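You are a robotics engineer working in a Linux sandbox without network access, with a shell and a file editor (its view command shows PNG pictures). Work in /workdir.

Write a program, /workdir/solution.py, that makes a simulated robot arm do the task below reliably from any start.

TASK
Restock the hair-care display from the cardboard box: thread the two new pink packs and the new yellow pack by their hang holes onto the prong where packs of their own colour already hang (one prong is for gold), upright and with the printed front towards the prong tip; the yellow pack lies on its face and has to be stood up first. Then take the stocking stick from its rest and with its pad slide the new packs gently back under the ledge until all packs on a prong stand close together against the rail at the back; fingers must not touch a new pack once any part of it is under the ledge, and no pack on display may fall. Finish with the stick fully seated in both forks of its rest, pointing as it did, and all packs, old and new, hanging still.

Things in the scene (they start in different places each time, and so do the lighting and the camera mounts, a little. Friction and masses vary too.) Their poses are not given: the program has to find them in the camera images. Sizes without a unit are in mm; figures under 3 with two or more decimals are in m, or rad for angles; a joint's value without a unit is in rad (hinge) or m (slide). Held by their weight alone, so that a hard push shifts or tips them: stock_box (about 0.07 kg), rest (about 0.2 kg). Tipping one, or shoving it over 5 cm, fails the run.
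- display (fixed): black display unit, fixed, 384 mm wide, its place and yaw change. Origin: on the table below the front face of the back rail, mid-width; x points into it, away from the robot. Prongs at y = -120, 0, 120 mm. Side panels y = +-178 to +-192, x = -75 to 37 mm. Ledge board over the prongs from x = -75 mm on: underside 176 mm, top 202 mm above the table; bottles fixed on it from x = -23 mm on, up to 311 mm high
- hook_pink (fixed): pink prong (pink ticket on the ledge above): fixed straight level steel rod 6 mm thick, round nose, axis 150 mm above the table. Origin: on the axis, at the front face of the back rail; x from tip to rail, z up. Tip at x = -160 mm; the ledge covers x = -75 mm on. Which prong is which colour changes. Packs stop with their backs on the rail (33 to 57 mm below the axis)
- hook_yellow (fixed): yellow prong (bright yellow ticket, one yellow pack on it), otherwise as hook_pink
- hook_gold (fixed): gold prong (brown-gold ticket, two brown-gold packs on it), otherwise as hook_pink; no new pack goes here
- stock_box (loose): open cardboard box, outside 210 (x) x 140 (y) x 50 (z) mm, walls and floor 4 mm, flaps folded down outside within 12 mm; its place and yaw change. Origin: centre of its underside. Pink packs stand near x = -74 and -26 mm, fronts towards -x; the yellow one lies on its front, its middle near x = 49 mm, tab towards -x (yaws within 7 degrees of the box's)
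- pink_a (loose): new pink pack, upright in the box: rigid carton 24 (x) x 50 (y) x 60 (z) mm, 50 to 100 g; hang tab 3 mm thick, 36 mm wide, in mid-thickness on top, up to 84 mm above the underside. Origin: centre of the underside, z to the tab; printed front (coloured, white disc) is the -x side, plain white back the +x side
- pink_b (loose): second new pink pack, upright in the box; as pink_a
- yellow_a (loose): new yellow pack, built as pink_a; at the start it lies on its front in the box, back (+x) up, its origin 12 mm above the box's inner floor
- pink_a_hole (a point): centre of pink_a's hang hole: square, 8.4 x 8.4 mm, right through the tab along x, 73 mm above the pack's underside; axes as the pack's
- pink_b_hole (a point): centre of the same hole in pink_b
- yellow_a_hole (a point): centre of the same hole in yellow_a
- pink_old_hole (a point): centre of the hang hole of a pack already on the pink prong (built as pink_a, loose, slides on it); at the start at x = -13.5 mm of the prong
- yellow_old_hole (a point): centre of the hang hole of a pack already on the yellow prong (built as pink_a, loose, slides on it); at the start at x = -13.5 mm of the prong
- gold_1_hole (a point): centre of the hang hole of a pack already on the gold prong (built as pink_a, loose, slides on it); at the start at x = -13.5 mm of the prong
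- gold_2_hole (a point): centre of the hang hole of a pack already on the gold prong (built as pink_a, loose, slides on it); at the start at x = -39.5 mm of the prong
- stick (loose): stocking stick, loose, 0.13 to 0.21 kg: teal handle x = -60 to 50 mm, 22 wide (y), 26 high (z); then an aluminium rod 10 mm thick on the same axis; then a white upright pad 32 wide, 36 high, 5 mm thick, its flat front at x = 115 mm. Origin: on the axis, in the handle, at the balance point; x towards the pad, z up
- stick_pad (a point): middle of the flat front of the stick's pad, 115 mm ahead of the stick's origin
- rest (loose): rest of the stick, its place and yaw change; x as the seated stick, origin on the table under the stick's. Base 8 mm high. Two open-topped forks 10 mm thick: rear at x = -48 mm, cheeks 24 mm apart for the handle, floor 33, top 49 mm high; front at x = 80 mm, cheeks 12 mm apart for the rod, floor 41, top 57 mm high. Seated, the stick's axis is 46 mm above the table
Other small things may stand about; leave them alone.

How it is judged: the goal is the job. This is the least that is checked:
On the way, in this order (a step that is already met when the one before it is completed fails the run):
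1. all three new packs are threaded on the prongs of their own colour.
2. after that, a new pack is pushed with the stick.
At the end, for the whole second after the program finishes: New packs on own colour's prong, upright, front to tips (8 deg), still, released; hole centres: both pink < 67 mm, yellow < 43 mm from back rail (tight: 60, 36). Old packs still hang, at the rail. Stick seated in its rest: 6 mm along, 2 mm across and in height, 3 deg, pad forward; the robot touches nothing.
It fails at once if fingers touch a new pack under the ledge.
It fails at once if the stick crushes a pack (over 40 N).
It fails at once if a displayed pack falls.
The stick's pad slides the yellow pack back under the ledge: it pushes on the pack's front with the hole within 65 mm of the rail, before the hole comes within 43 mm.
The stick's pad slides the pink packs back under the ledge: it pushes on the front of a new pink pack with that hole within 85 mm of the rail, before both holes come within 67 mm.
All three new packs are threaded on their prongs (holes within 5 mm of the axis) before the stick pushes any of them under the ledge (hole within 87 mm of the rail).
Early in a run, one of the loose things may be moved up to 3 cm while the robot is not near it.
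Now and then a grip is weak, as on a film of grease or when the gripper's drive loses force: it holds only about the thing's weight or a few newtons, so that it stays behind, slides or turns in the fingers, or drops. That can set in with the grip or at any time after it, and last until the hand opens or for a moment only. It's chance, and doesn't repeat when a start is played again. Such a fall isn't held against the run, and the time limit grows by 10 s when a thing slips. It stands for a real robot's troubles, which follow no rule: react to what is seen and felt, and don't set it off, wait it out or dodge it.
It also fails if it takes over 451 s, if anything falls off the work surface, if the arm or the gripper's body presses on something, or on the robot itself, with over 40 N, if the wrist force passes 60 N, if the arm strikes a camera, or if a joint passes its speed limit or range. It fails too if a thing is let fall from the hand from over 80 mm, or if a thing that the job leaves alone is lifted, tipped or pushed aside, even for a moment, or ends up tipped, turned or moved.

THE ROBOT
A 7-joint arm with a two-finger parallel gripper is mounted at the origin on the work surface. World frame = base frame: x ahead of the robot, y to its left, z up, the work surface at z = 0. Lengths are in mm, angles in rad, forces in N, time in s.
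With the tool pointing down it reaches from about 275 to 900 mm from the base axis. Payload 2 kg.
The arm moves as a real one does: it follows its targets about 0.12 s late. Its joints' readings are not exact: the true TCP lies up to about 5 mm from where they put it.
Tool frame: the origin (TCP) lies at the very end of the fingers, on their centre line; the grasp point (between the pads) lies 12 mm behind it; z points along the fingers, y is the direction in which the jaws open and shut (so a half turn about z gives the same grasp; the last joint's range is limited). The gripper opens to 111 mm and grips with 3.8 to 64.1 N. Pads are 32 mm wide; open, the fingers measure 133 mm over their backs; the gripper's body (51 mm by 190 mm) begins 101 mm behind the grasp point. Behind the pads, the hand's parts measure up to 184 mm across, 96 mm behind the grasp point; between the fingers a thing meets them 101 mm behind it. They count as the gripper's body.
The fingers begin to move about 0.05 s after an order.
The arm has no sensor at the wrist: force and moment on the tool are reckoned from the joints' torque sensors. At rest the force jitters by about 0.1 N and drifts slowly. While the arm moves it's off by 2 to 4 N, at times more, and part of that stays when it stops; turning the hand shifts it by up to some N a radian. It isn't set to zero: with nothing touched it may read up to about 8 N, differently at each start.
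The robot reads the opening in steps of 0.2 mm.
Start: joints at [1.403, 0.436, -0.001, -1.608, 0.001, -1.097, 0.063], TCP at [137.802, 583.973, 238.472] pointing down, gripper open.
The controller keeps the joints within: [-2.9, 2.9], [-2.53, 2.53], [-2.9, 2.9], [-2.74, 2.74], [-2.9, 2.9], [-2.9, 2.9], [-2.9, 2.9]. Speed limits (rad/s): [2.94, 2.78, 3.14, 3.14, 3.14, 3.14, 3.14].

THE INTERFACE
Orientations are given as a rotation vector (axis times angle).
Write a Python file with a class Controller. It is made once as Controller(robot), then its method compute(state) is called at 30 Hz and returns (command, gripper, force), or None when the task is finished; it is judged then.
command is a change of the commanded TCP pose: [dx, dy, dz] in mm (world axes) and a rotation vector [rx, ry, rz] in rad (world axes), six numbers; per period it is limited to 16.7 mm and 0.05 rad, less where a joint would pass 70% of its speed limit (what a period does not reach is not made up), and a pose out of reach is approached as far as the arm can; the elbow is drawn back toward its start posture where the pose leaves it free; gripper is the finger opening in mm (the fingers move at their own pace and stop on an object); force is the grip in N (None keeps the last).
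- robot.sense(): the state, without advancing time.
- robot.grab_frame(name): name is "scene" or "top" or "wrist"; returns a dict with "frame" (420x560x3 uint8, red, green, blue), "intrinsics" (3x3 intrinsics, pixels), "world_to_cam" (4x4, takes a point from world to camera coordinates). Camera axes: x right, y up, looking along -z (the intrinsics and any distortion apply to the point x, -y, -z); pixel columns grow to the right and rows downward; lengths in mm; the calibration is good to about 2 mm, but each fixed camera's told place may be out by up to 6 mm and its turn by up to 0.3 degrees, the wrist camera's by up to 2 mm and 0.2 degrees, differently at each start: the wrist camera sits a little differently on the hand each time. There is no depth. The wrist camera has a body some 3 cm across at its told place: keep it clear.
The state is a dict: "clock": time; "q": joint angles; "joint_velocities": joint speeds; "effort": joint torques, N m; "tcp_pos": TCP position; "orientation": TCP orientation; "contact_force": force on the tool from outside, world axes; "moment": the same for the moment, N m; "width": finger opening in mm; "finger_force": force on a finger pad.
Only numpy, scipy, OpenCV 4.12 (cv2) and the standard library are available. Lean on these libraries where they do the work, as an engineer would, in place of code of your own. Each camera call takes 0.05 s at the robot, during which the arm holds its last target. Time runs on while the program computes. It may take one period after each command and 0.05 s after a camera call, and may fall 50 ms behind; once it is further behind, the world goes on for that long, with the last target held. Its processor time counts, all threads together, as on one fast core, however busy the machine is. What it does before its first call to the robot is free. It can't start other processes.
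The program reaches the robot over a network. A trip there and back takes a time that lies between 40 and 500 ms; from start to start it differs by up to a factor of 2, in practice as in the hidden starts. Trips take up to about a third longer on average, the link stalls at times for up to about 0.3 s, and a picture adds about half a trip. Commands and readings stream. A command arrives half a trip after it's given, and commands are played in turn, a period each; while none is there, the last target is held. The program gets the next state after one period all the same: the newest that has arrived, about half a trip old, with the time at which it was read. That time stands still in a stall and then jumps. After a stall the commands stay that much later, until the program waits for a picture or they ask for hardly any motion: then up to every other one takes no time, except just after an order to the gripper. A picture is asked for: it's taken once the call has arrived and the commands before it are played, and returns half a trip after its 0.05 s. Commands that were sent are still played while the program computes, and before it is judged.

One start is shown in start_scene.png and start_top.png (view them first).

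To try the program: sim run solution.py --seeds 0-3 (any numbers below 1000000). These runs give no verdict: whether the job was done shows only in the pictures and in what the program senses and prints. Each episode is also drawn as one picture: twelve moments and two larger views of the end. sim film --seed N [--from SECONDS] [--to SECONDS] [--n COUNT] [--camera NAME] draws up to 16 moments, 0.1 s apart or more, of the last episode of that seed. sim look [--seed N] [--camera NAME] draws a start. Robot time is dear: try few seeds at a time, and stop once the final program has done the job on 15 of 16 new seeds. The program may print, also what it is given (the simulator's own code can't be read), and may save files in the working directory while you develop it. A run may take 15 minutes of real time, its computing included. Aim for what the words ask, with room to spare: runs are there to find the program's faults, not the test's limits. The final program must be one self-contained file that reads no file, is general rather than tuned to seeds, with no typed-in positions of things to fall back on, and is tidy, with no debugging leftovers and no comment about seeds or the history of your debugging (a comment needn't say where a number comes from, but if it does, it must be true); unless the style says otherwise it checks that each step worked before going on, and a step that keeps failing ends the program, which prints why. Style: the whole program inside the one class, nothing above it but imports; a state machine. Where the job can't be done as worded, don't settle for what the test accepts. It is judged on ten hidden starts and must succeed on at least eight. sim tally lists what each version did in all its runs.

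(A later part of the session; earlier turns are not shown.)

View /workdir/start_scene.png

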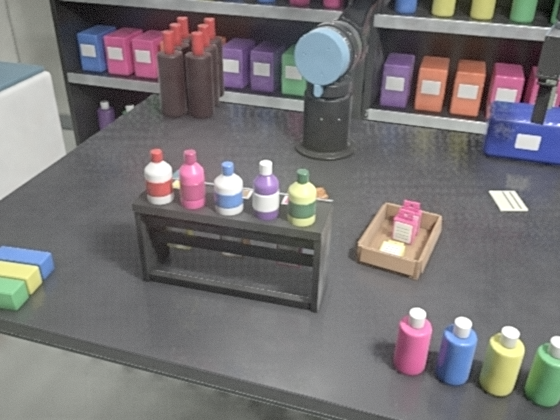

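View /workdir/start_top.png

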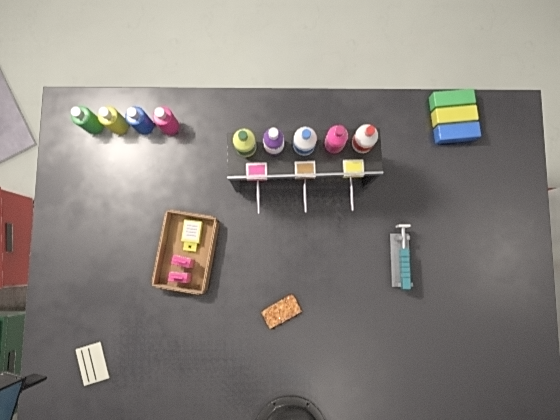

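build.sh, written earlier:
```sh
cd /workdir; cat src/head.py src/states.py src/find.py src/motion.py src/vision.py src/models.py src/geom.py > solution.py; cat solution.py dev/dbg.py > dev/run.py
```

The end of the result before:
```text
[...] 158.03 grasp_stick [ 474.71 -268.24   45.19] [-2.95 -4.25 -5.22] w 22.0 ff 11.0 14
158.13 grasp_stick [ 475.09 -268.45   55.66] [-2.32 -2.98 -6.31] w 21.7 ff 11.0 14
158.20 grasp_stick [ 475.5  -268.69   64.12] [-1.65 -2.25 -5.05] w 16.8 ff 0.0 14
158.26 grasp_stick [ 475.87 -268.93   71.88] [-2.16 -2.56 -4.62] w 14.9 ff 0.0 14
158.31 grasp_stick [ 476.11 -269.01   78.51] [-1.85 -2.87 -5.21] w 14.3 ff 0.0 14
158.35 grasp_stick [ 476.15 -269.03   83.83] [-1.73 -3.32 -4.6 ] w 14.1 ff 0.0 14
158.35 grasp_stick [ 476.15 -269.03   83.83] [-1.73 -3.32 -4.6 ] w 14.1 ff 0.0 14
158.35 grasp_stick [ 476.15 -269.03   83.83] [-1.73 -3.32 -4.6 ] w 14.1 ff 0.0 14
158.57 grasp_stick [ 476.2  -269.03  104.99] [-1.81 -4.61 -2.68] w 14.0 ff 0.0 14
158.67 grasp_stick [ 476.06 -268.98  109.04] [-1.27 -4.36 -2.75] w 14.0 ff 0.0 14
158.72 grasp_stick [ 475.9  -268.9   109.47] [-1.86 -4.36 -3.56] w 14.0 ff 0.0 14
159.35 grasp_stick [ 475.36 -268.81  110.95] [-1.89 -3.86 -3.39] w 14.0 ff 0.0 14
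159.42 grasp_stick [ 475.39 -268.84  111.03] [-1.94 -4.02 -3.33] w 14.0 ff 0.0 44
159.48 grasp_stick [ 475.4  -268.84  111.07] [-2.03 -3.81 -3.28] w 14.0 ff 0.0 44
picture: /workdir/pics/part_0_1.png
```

```bash
cd /workdir; python3 - <<'E'
import sys;sys.path.insert(0,'dev')
from ed import *
sub('dev/dbg.py',("    def _feel(","""    def _jaws(s,opening,force=None):
        if s.cur=='release' and s.DROP:
            a=yield from s._look(); d=s.lastheld
        yield from _Base._jaws(s,opening,force)
        if s.cur=='release' and s.DROP:
            yield from s._pause(1.0); b=yield from s._look()
            pa,_=_Base._fit(s,s.pack_model,a['tool']@d,[a],(.01,1,3,.01,.01,.01),None,(3,2,2),s._hung_blocks())
            tab=s._model(plain=[(-1.5,1.5,-18,18,66,84)],piece=4); 
            pa,_=_Base._fit(s,tab,a['tool']@d,[a],(.01,1,3,.01,.01,.01),None,(3,2,2))
            pb,_=_Base._fit(s,tab,pa,[b],(.01,1,3,.01,.01,.01),None,(3,2,2))
            s.say('  DROP %.2f (0.4 if perfect)'%(pa-pb)[2,3])
    DROP=False
    def _feel("""),("        try: r=_Base.compute(s,st)","        if s.held is not None: s.lastheld=s.held['pose']\n        try: r=_Base.compute(s,st)"))
E
sh build.sh; cat > dev/f1.py <<'E'
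Controller.DROP=True
Controller.FAULTS={
'62134':[('carry',3,1.3,12),('push',0,1.6,12)],
'03354':[('carry',2,3.2,12),('push',0,7.0,12)],
'73371':[('stand_up',1,3.0,12),('seat',0,1.8,12)],
'72617':[('carry',3,4.0,3,0.6),('thread',1,0.8,12)],
}
E
cat dev/run.py dev/f1.py > dev/runf.py; sim run dev/runf.py --seeds 0,2,3,4; grep DROP log/{62134,03354,73371,72617}.txt
```

```text
seed 0: ran (68.22 s, 4.57 s of it while the program computed)
  peaks (forces smoothed over 0.04 s; joint_speed as a share of its limit): {'wrist_N': 1.47, 'joint_speed': 0.26}
  printed:
    fault ['carry', 3, 1.3, 12] 27.9
    30 s, carry: the pack fell out of the fingers
    46 s, grasp_pack: the pack lies where it cannot be grasped
    52 s, grasp_pack: the pack lies where it cannot be grasped
    57 s, grasp_pack: the pack lies where it cannot be grasped
    62 s, grasp_pack: the pack lies where it cannot be grasped
    66 s, grasp_pack: the pack lies where it cannot be grasped
    Giving up at step 'grasp_pack': the pack lies where it cannot be grasped.
    log 62134
seed 2: ran (90.79 s, 4.53 s of it while the program computed)
  peaks (forces smoothed over 0.04 s; joint_speed as a share of its limit): {'wrist_N': 1.49, 'joint_speed': 0.18}
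  printed:
    48 s: a pink pack hangs 135 mm from the rail
    fault ['carry', 2, 3.2, 12] 67.8
    68 s, carry: the pack cannot be made out in the fingers
    76 s, grasp_pack: the pack lies where it cannot be grasped
    80 s, grasp_pack: the pack lies where it cannot be grasped
    83 s, grasp_pack: the pack lies where it cannot be grasped
    86 s, grasp_pack: the pack lies where it cannot be grasped
    89 s, grasp_pack: the pack lies where it cannot be grasped
    Giving up at step 'grasp_pack': the pack lies where it cannot be grasped.
    log 03354
seed 3: ran (264.06 s, 5.94 s of it while the program computed)
  peaks (forces smoothed over 0.04 s; joint_speed as a share of its limit): {'wrist_N': 11.4, 'joint_speed': 0.36}
  printed:
    48 s: a pink pack hangs 135 mm from the rail
    77 s: a pink pack hangs 135 mm from the rail
    fault ['stand_up', 1, 3.0, 12] 101.0
    105 s, stand_up: the pack fell out of the fingers
    151 s: a yellow pack hangs 135 mm from the rail
    fault ['seat', 0, 1.8, 12] 203.9
    205 s, seat: the stick fell out of the fingers
    258 s: the front pink pack hangs 60 mm from the rail
    258 s: the front yellow pack hangs 36 mm from the rail
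    262 s: the display is restocked and the stick is in its rest.
    log 73371
seed 4: stopped at 375.17 s: the program stopped with an error, or used up its computing time (375.17 s, 17.27 s of it while the program computed)
  peaks (forces smoothed over 0.04 s; joint_speed as a share of its limit): {'wrist_N': 30.37, 'joint_speed': 0.45}
  printed:
    Traceback (most recent call last):
      File "/workdir/dev/runf.py", line 1458, in compute
        pickle.dump(dict(log=s.log,pics=s.pics,fits=s.fits,mount=s.mount,display=s.display),open(f'/workdir/log/{tag}.pkl','wb'))
        ~~~~~~~~~~~^^^^^^^^^^^^^^^^^^^^^^^^^^^^^^^^^^^^^^^^^^^^^^^^^^^^^^^^^^^^^^^^^^^^^^^^^^^^^^^^^^^^^^^^^^^^^^^^^^^^^^^^^^^^^^
    OSError: [Errno 27] File too large
    fault ['carry', 3, 4.0, 3, 0.6] 32.8
    35 s, carry: the pack fell out of the fingers
    71 s, grasp_pack: the fingers did not keep hold of it
    153 s: a pink pack hangs 135 mm from the rail
    172 s, grasp_pack: the pack slipped in the fingers
    198 s, grasp_pack: the pack slipped in the fingers
    220 s, grasp_pack: the fingers did not keep hold of it
    238 s, grasp_pack: the pack slipped in the fingers
    282 s: a pink pack hangs 135 mm from the rail
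    fault ['thread', 1, 0.8, 12] 341.0
    342 s, thread: the pack fell out of the fingers
    358 s, grasp_pack: the pack lies where it cannot be grasped
    363 s, grasp_pack: the pack lies where it cannot be grasped
    367 s, grasp_pack: the pack lies where it cannot be grasped
    371 s, grasp_pack: the pack lies where it cannot be grasped
    375 s, grasp_pack: the pack lies where it cannot be grasped
    Giving up at step 'grasp_pack': the pack lies where it cannot be grasped.
    log 72617
seed 0 drawn, picture: /workdir/pics/film_17_0.png
seed 2 drawn, picture: /workdir/pics/film_17_2.png
seed 3 drawn, picture: /workdir/pics/film_17_3.png
seed 4 drawn, picture: /workdir/pics/film_17_4.png
4 run
log/03354.txt:46.5   DROP 1.12 (0.4 if perfect)
log/73371.txt:45.9   DROP 1.63 (0.4 if perfect)
log/73371.txt:75.3   DROP 1.69 (0.4 if perfect)
log/73371.txt:148.5   DROP 2.59 (0.4 if perfect)
```

```bash
cd /workdir; tail -12 log/62134.txt | cut -c1-150; grep -A12 FAULT log/03354.txt | cut -c1-150; grep -A30 FAULT log/73371.txt | cut -c1-150; ls -la log/*.pkl; python3 dev/show.py 62134 "[11,12,13]"; cp m.png m1.png; python3 dev/show.py 03354 "[25,26,27]"; python3 -c "
import cv2,numpy as np
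f=cv2.imread('pics/film_17_4.png')
cv2.imwrite('m.png',np.vstack([cv2.imread('m1.png'),cv2.imread('m.png')]))"
```

View /workdir/m.png

View /workdir/pics/film_17_4.png

```text
57.1   best 17 yellow 0.78 [597.4  306.09  15.65 -33.78 -89.96  31.88] cpu 0.33
57.1 == grasp_pack [ 0.1   0.41  0.03 -2.32  0.18  0.02 -0.21]
57.1 !!!! ('the pack lies where it cannot be grasped', 'find_pack')
57.1 == find_pack [ 0.1   0.41  0.03 -2.32  0.18  0.02 -0.21]
61.7   best 19 pink 0.81 [548.79  85.45  11.89  12.17  89.89   5.07] cpu 0.40
61.7 == grasp_pack [ 0.43  0.46 -0.18 -2.11  0.18 -0.15 -0.04]
61.7 !!!! ('the pack lies where it cannot be grasped', 'find_pack')
61.7 == find_pack [ 0.43  0.46 -0.18 -2.11  0.18 -0.15 -0.04]
66.1   best 21 pink 0.81 [548.79  85.44  11.89  10.01  89.89   2.9 ] cpu 0.38
66.1   best 21 yellow 0.78 [597.41 306.1   15.61 -28.73 -89.96  26.82] cpu 0.34
66.1 == grasp_pack [ 0.1   0.41  0.03 -2.32  0.19  0.02 -0.21]
66.1 !!!! ('the pack lies where it cannot be grasped', 'find_pack')
67.8 #### FAULT ['carry', 2, 3.2, 12]
68.5   hand 25 None sup0 0.32 9 slip inf ff 0.0
68.5 !!!! ('the pack cannot be made out in the fingers', 'let_go')
68.5 == let_go [-0.1   0.51 -0.08 -1.88  0.06 -0.75 -0.15]
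71.3 == find_pack [-0.08  0.35 -0.12 -2.11  0.07 -0.7  -0.18]
75.5   best 27 pink 0.93 [527.89 -68.66  23.93 -24.68   0.07 -90.04] cpu 0.40
75.5 == grasp_pack [-0.16  0.34 -0.15 -2.17  0.09 -0.64 -0.11]
75.5 !!!! ('the pack lies where it cannot be grasped', 'find_pack')
75.5 == find_pack [-0.16  0.34 -0.15 -2.17  0.09 -0.64 -0.11]
79.9   best 29 pink 0.85 [527.56 -69.03  24.89 -24.77   0.09 -90.09] cpu 0.40
79.9 == grasp_pack [ 0.03  0.51 -0.   -1.68  0.   -0.96  0.1 ]
79.9 !!!! ('the pack lies where it cannot be grasped', 'find_pack')
79.9 == find_pack [ 0.03  0.51 -0.   -1.68  0.   -0.96  0.1 ]
101.0 #### FAULT ['stand_up', 1, 3.0, 12]
104.6 !!!! ('the pack fell out of the fingers', 'search')
104.6 == search [ 0.36  1.14  0.28 -0.87  0.01 -1.98  0.34]
110.1 == find_pack [ 1.31  0.41  0.13 -1.64 -0.06 -1.09  0.11]
119.7   best 41 yellow 0.91 [561.25 276.55   4.47 -15.79   0.4    0.09] cpu 0.43
119.7   fit 41 _track_box box [520.23 290.87   3.36  -5.41   0.06   0.01] sup 0.57
119.7 == grasp_pack [ 0.5   0.68 -0.01 -1.49  0.01 -0.97  0.58]
119.7   plan [ -4.  -0.  30.   0.   0. 180.] 50 None cpu 0.04
123.5   fit 42 _take pack [560.98 276.58   2.81 -15.57   0.4    0.23] sup 0.92 hole [561.39 276.17  75.81]
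125.9   fit 43 _take pack [561.13 276.46   3.7  -15.73   0.45   0.29] sup 0.85 hole [561.57 275.95  76.69]
127.3   fit 44 _take pack [   4.27   -0.71   29.19   -0.03   -0.11 -179.97] sup 0.93 hole [  4.41  -0.68 -43.81]
129.5   hand 45 [   4.1    -0.78   29.8    -0.03   -0.04 -179.93] sup0 0.91 1 slip 0.7 ff 10.0
129.5 == carry [ 0.52  0.61 -0.   -1.67  0.01 -0.86  0.78]
132.9   hand 46 [   4.38   -0.79   29.76   -0.08    0.15 -179.97] sup0 0.90 1 slip 0.6 ff 10.0
135.0   hand 47 [   4.33   -0.83   29.71   -0.07    0.07 -179.94] sup0 0.91 1 slip 0.5 ff 10.0
136.8   hand 48 [   4.39   -0.84   29.71   -0.06    0.14 -179.92] sup0 0.91 1 slip 0.6 ff 10.0
136.8   fit 48 _measure_prong prong [725.17 -17.8    0.73   1.31   0.07   0.04] sup 1.00
136.8 == thread [ 0.06  0.49 -0.04 -1.91  0.03 -0.74 -0.02]
138.9   hand 49 [   4.36   -0.82   29.67   -0.      0.1  -179.95] sup0 0.87 1 slip 0.5 ff 10.0
141.6   feel [18.    0.41 -0.02] False went 18.0 peak 1.3 absmax [1.33 1.11 1.51]
142.2   hand 50 [   4.3    -0.8    29.65   -0.      0.06 -179.96] sup0 0.88 1 slip 0.5 ff 10.0
144.7   feel [14.97  0.34 -0.02] False went 15.0 peak 1.3 absmax [1.27 0.7  2.95]
145.3   hand 51 [  4.33  -0.69  29.6   -0.05   0.06 179.97] sup0 0.89 1 slip 0.4 ff 10.0
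145.3 == release [ 0.04  0.57 -0.02 -1.77  0.02 -0.81 -0.01]
148.5   DROP 2.59 (0.4 if perfect)
150.5   fit 54 _state_release pack [590.4  -20.45  75.46   0.61   0.07   0.01] sup 0.92 hole [590.49 -20.46 148.46]
150.5 == find_stick [ 0.05  0.47 -0.03 -1.75  0.02 -0.92 -0.01]
155.4   best 56 teal 0.83 [ 456.83 -286.55   46.72    6.25    0.14    0.05] cpu 0.30
155.4   fit 56 _track_rest rest [ 456.73 -286.09    0.8     6.1     0.08    0.17] sup 0.87
155.4 == grasp_stick [-0.55  0.49 -0.05 -1.77  0.03 -0.88 -0.75]
157.7   fit 57 _take stick [ 456.65 -286.96   47.87    6.2     0.16    0.06] sup 0.88
--
203.9 #### FAULT ['seat', 0, 1.8, 12]
205.2 !!!! ('the stick fell out of the fingers', 'search')
205.2 == search [-0.5   0.46  0.02 -2.08  0.21 -0.47 -0.77]
213.3 == find_stick [ 1.31  0.41  0.13 -1.64 -0.06 -1.09  0.11]
225.9   best 68 teal 0.55 [ 453.64 -236.53   36.71    7.31   -0.14   -0.2 ] cpu 0.41
225.9   best 68 teal 0.90 [ 452.93 -237.77   16.16    7.14   -1.47    0.14] cpu 0.34
225.9   fit 68 _track_rest rest [ 456.82 -285.97    0.46    6.22    0.11    0.21] sup 0.78
225.9 == grasp_stick [-0.43  0.45 -0.1  -1.85  0.06 -0.85 -0.66]
228.8   fit 69 _take stick [ 452.55 -238.41   17.57    7.15   -1.46    0.13] sup 0.98
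231.2   fit 70 _take stick [ 452.77 -238.1    17.      6.94   -1.3     0.34] sup 0.84
232.7   fit 71 _take stick [  -5.09   -0.55    0.     -0.22  -10.19 -179.82] sup 0.96
234.8   hand 72 [  -5.03   -0.55   -0.09   -0.22  -10.2  -179.84] sup0 0.91 1 slip 0.1 ff 11.0
234.8 == seat [-0.49  0.43 -0.   -2.08  0.25 -0.49 -0.83]
236.3   hand 73 [  -5.06   -0.68    0.05   -0.15  -10.09 -179.89] sup0 0.98 1 slip 0.1 ff 11.0
238.2   hand 74 [  -5.03   -0.58   -0.01   -0.23  -10.18 -179.82] sup0 0.89 1 slip 0.1 ff 11.0
238.2   fit 74 _track_rest rest [ 456.78 -286.53    0.68    6.16    0.12    0.24] sup 0.80
240.7   hand 75 [  -5.06   -0.69    0.05   -0.16  -10.17 -179.88] sup0 0.94 1 slip 0.1 ff 11.0
243.3   feel [ -0.06   0.08 -17.01] False went 17.0 peak 1.9 absmax [1.6  0.79 1.86]
245.8   feel [ 0.    0.   -2.32] True went 1.5 peak 12.5 absmax [ 2.37  3.29 12.54]
247.4 == check_seat [-0.56  0.49  0.   -2.    0.22 -0.53 -0.84]
251.4   best 77 teal 0.85 [ 457.1  -285.93   46.62    6.06    0.15    0.04] cpu 0.32
251.4   fit 77 _track_rest rest [ 456.69 -285.91    0.77    6.19    0.1     0.27] sup 0.90
251.4 == inspect [-0.52  0.47 -0.05 -1.76  0.03 -0.91 -0.69]
258.4   fit 78 _state_inspect display [723.45 -18.17  -0.27   1.45   0.23   0.06] sup 0.85
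258.4   fit 78 <genexpr> pack [660.57 100.22  75.93   2.22   0.4   -0.37] sup 0.77 hole [661.06 100.71 148.92]
258.4   fit 78 <genexpr> pack [660.53 100.22  75.96   2.23   0.4   -0.35] sup 0.77 hole [661.03 100.69 148.96]
258.4   fit 78 <genexpr> pack [649.79 100.27  75.97  -0.16   0.08   0.75] sup 0.37 hole [649.9   99.32 148.97]
258.4   fit 78 <genexpr> pack [637.62 100.62  76.     1.66   0.4    1.44] sup 0.38 hole [638.18  98.79 148.98]
258.4   fit 78 <genexpr> pack [687.77 -19.47  75.69   1.02   0.41  -0.45] sup 0.91 hole [688.27 -18.88 148.69]
258.4   fit 78 <genexpr> pack [687.73 -19.47  75.73   1.01   0.38  -0.45] sup 0.91 hole [688.2  -18.89 148.72]
258.4   fit 78 <genexpr> pack [672.82 -19.53  75.72   3.92   0.16   0.27] sup 0.29 hole [673.06 -19.85 148.72]
-rw-r--r-- 1 agent agent 26722567 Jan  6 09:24 log/03354.pkl
-rw-r--r-- 1 agent agent 53142683 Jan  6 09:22 log/52729.pkl
-rw-r--r-- 1 agent agent 48767462 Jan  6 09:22 log/53741.pkl
-rw-r--r-- 1 agent agent 48751048 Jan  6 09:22 log/59124.pkl
-rw-r--r-- 1 agent agent 16543993 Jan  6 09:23 log/62134.pkl
-rw-r--r-- 1 agent agent 67108864 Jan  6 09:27 log/72617.pkl
-rw-r--r-- 1 agent agent 59806712 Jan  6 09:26 log/73371.pkl
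-rw-r--r-- 1 agent agent 48776100 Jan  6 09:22 log/99979.pkl
-rw-r--r-- 1 agent agent  2118595 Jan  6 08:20 log/p0.pkl
-rw-r--r-- 1 agent agent 19616138 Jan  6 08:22 log/p1.pkl
-rw-r--r-- 1 agent agent 28545977 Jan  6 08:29 log/p2.pkl
```

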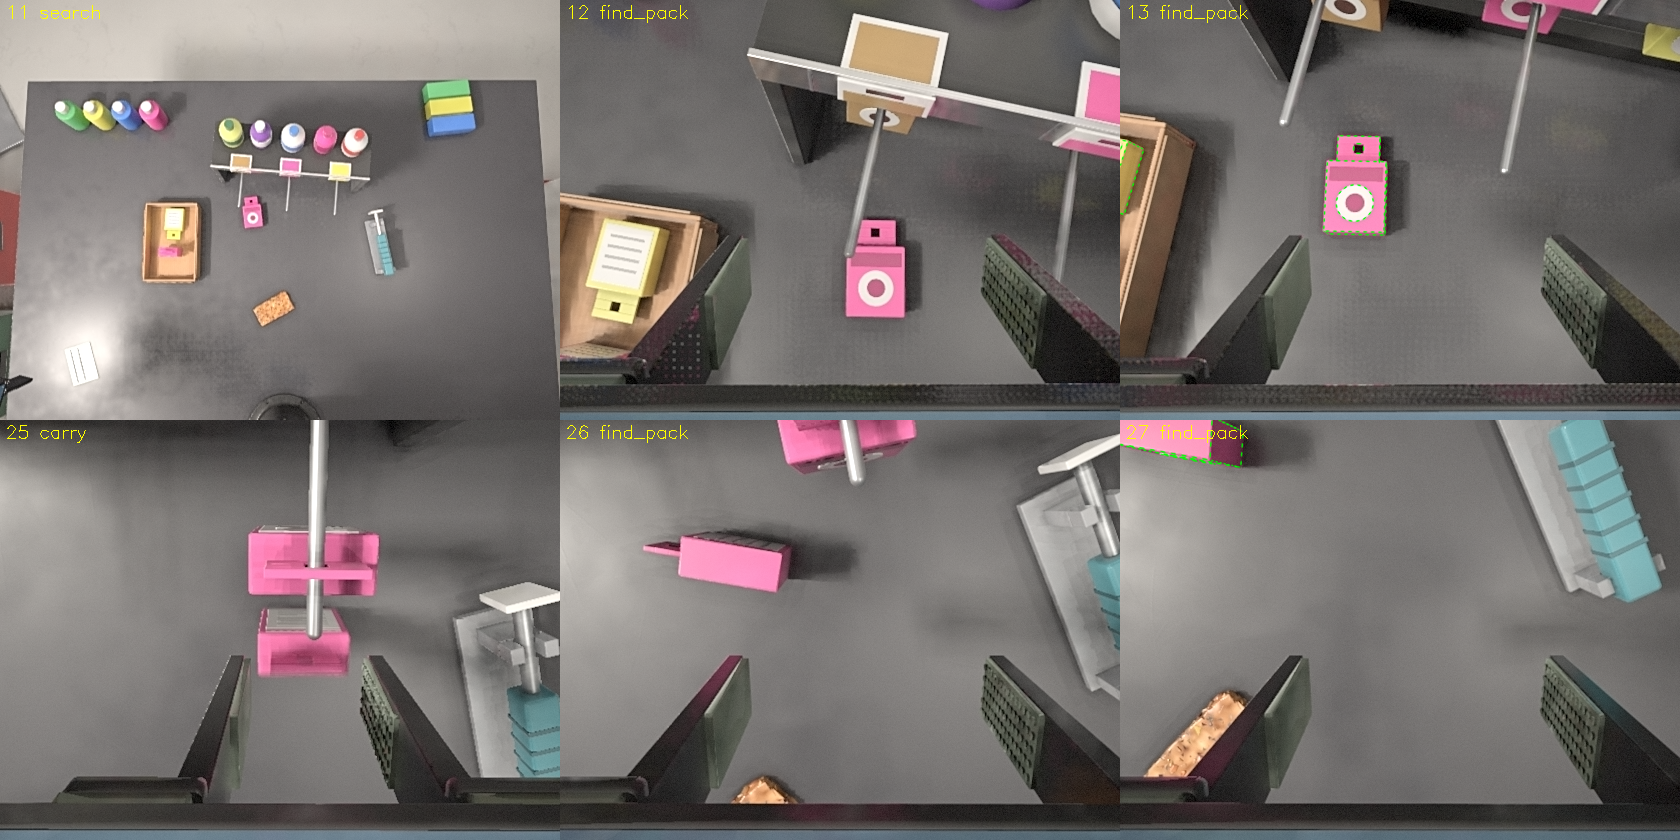

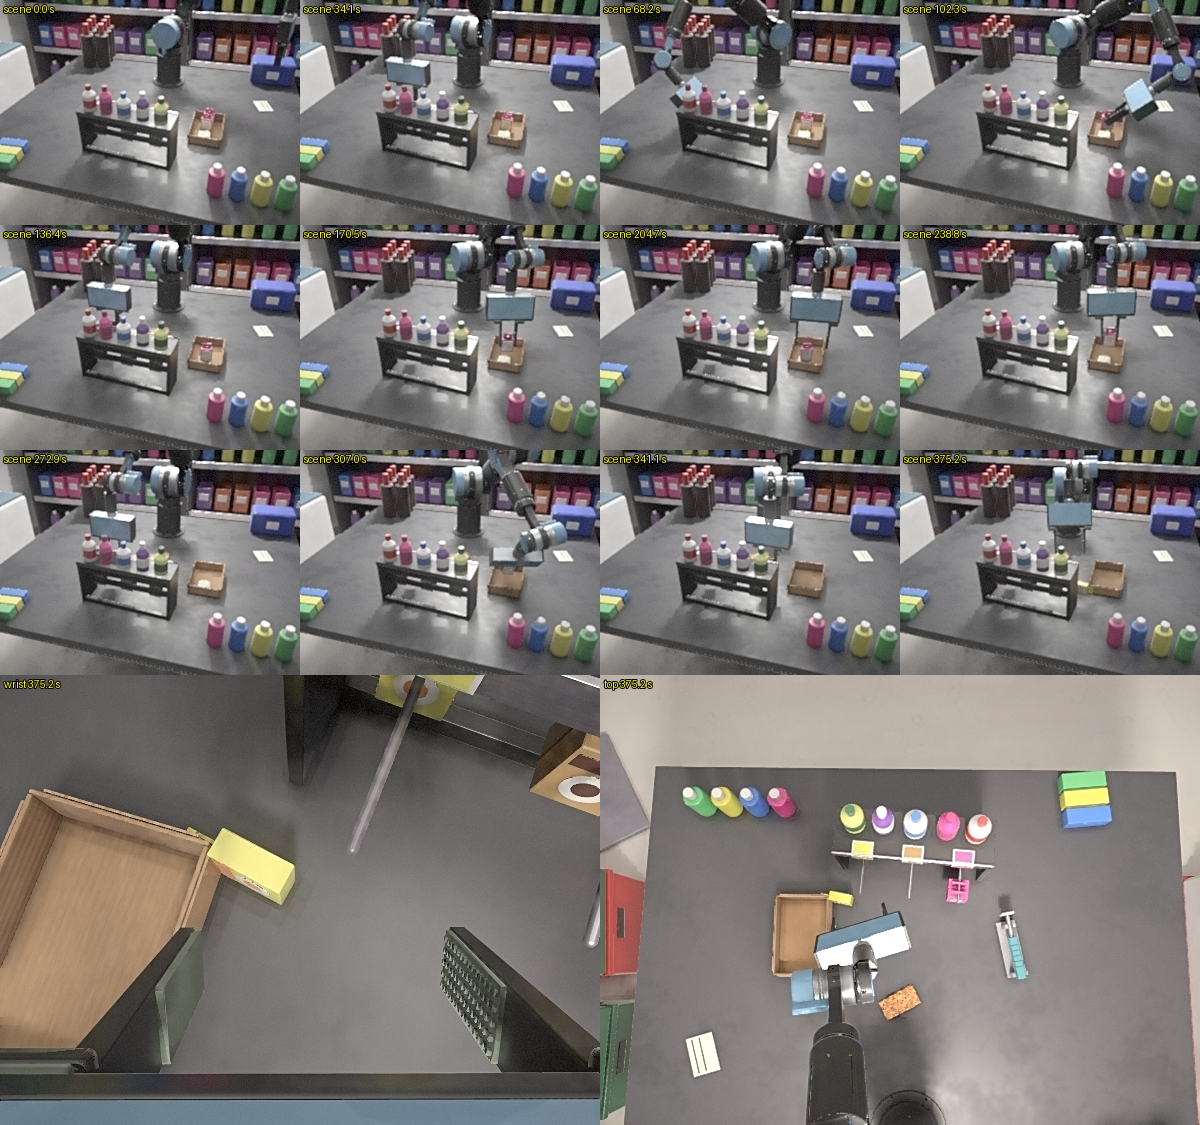

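```bash
cd /workdir; sim film --seed 4 --from 158 --to 225 --n 16 --camera wrist; sim film --seed 4 --from 56 --to 116 --n 16 --camera wrist
```

```text
picture: /workdir/pics/part_1_4.png
picture: /workdir/pics/part_2_4.png
```

View /workdir/pics/part_1_4.png

View /workdir/pics/part_2_4.png

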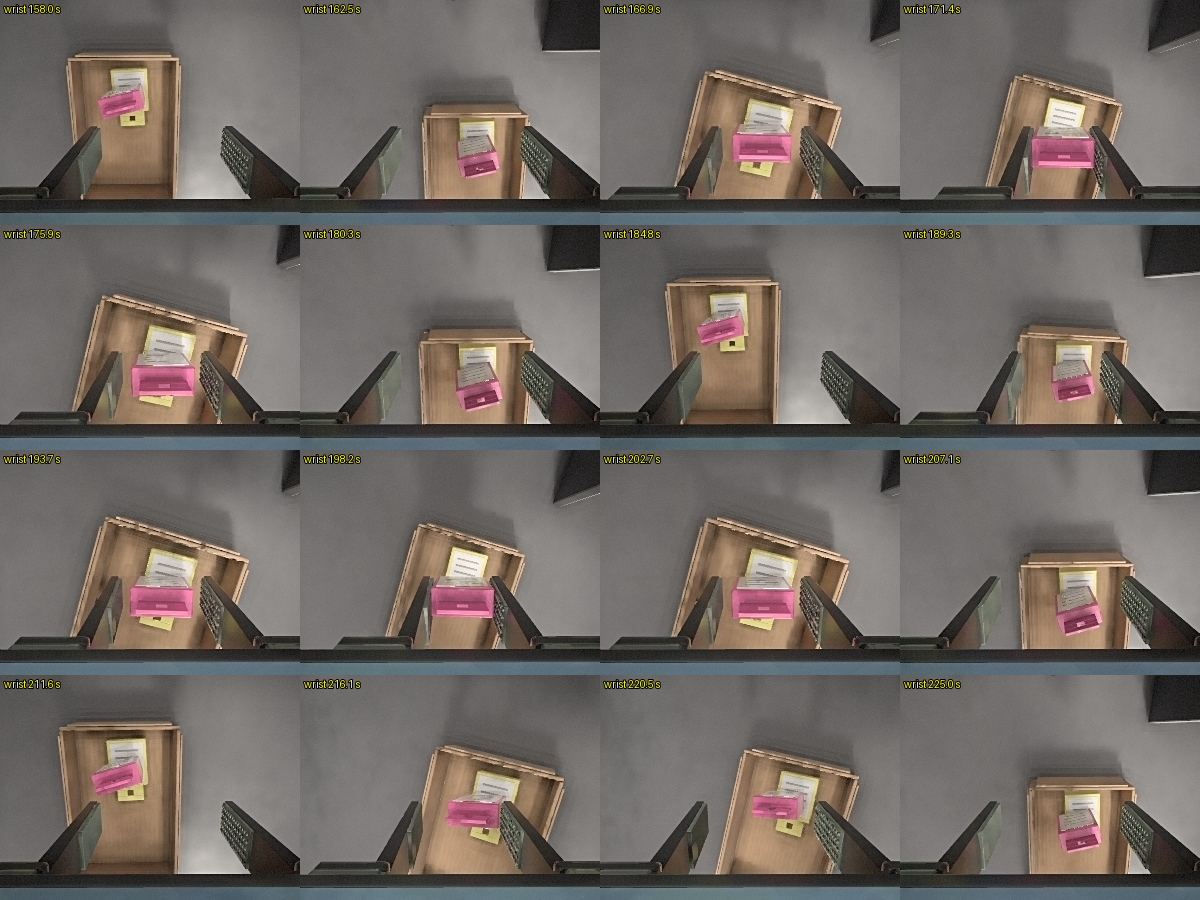

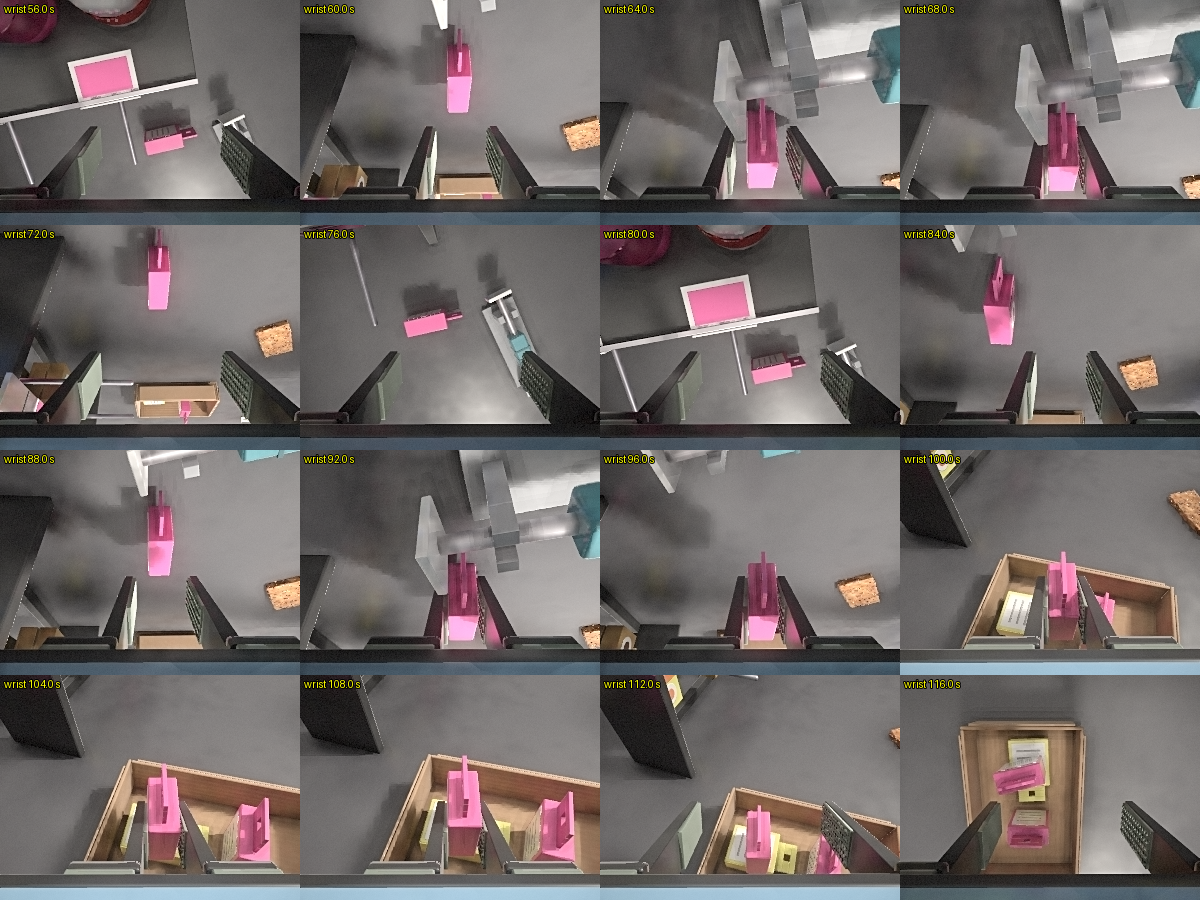

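```bash
cd /workdir; cat > dev/t9.py <<'E'
from show import *
out=[]
for tag in sys.argv[1:]:
    L,c,V=opened(tag);P=L['pics']
    for i,p in enumerate(P[:-2]):
        if p['name']=='release' and P[i-1]['name']=='thread' and P[i+2]['name']=='release':
            a,b=V[i],V[i+1];H=P[i-1]['held']['pose'];D=[f[3] for f in L['fits'] if f[2]=='prong' and f[0]<i][-1];Di=np.linalg.inv(D)
            p0=a['tool']@H;r=[p0]
            for v in (a,b): r.append(c._fit(c.pack_model,p0,[v],(3,2,3,1,2,2),None,(4,3,2,2),np.zeros((0,4,4)))[0])
            print(tag,i,*[(c._apply(Di@q,c.HOLE),p6(Di@q)[4].round(1)) for q in r])
            out+=[cv2.resize(np.uint8(v['image'][240:380,240:380,::-1]),None,fx=3,fy=3,interpolation=cv2.INTER_CUBIC) for v in (a,b)]
mont(out,'m.png',4)
E
python3 dev/t9.py 03354 73371
cat > dev/t10.py <<'E'
from show import *
# pack height at the grasp: each view alone (size cue) and all views with size left free (parallax only)
from scipy.optimize import least_squares
for tag in sys.argv[1:]:
    L,c,V=opened(tag);P=L['pics']
    for i,p in enumerate(P):
        if p['name']=='grasp_pack' and P[i-1]['name']=='find_pack' and P[i+4]['name']=='carry':
            pose=[f[3] for f in L['fits'] if f[0]==i+1 and f[1]=='_take'][0]
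            vs=[V[k] for k in (i-2,i-1,i,i+1)]
            z=[c._fit(c.pack_model,pose,[v],(3,3,9,.25,.25,2),None,(3,2,2))[0][2,3]-pose[2,3] for v in vs]
            E=[c._find_edges(c.pack_model,pose,v,2,None,np.zeros((0,4,4))) for v in vs]
            def res(x):
                Q=c._shifted(pose,x[:3]);return np.concatenate([w*((c._project(v,c._apply(Q,(pt-c.HOLE)*(1+x[3]/100)+c.HOLE))*n).sum(1)-pl) for v,(pt,n,pl,w,_) in zip(vs,E)])
            x=least_squares(res,np.zeros(4),loss='cauchy',f_scale=.5).x
            print(tag,i,'z %.2f'%pose[2,3],'single',np.array(z),'scale-free dz %.2f scale%% %.2f'%(x[2],x[3]))
E
python3 dev/t10.py 52729 59124 99979 53741 73371
```

View /workdir/m.png

```text
03354 16 (array([-135.2 , -120.06,  149.88]), np.float64(-0.0)) (array([-135.8 , -120.47,  148.17]), np.float64(-0.2)) (array([-136.04, -120.55,  146.68]), np.float64(-0.3))
73371 16 (array([-135.19,  119.93,  149.77]), np.float64(-0.0)) (array([-134.89,  120.01,  150.09]), np.float64(0.1)) (array([-135.08,  119.96,  148.27]), np.float64(0.4))
73371 29 (array([-134.79,  120.11,  149.84]), np.float64(-0.0)) (array([-134.45,  120.2 ,  150.37]), np.float64(0.0)) (array([-135.2 ,  119.96,  147.99]), np.float64(1.8))
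73371 52 (array([-135.24,    0.17,  149.67]), np.float64(0.0)) (array([-135.6 ,    0.2 ,  148.84]), np.float64(-0.2)) (array([-135.16,    0.19,  147.32]), np.float64(-0.0))
52729 6 z 3.56 single [-2.21  0.15 -0.45  0.  ] scale-free dz 0.16 scale% -0.19
52729 19 z 3.52 single [-0.15 -0.86 -0.7   0.02] scale-free dz 0.28 scale% -0.34
52729 37 z 2.67 single [-0.18 -0.88 -0.82  0.67] scale-free dz 1.69 scale% -1.01
59124 6 z 2.34 single [-2.34 -1.05 -0.74 -0.52] scale-free dz 0.67 scale% -0.39
59124 19 z 2.69 single [-4.02 -1.69 -2.38 -0.4 ] scale-free dz 0.51 scale% -0.64
59124 37 z 2.47 single [-1.07 -2.8  -1.22 -0.44] scale-free dz 0.43 scale% -0.54
99979 6 z 4.82 single [-2.08 -0.35 -0.32 -0.19] scale-free dz 0.34 scale% -0.30
99979 19 z 4.40 single [-1.   -1.78 -0.53  0.04] scale-free dz 0.64 scale% -0.69
99979 37 z 4.37 single [-1.25 -3.3  -1.63  0.12] scale-free dz 0.46 scale% -0.54
53741 6 z 3.02 single [-3.73 -0.96 -2.85  0.13] scale-free dz 0.40 scale% -0.56
53741 19 z 3.80 single [-1.79 -2.17 -1.61 -0.61] scale-free dz 0.54 scale% -0.43
53741 37 z 2.87 single [-2.24 -2.79 -0.91  0.32] scale-free dz 0.76 scale% -0.59
73371 6 z 4.04 single [-1.37 -0.91 -1.32 -0.44] scale-free dz 0.48 scale% -0.62
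73371 21 z 3.81 single [-0.6  -0.91 -0.48  0.05] scale-free dz 0.48 scale% -0.44
73371 42 z 3.70 single [-1.31 -1.18 -1.36 -0.31] scale-free dz 0.43 scale% -0.46
```

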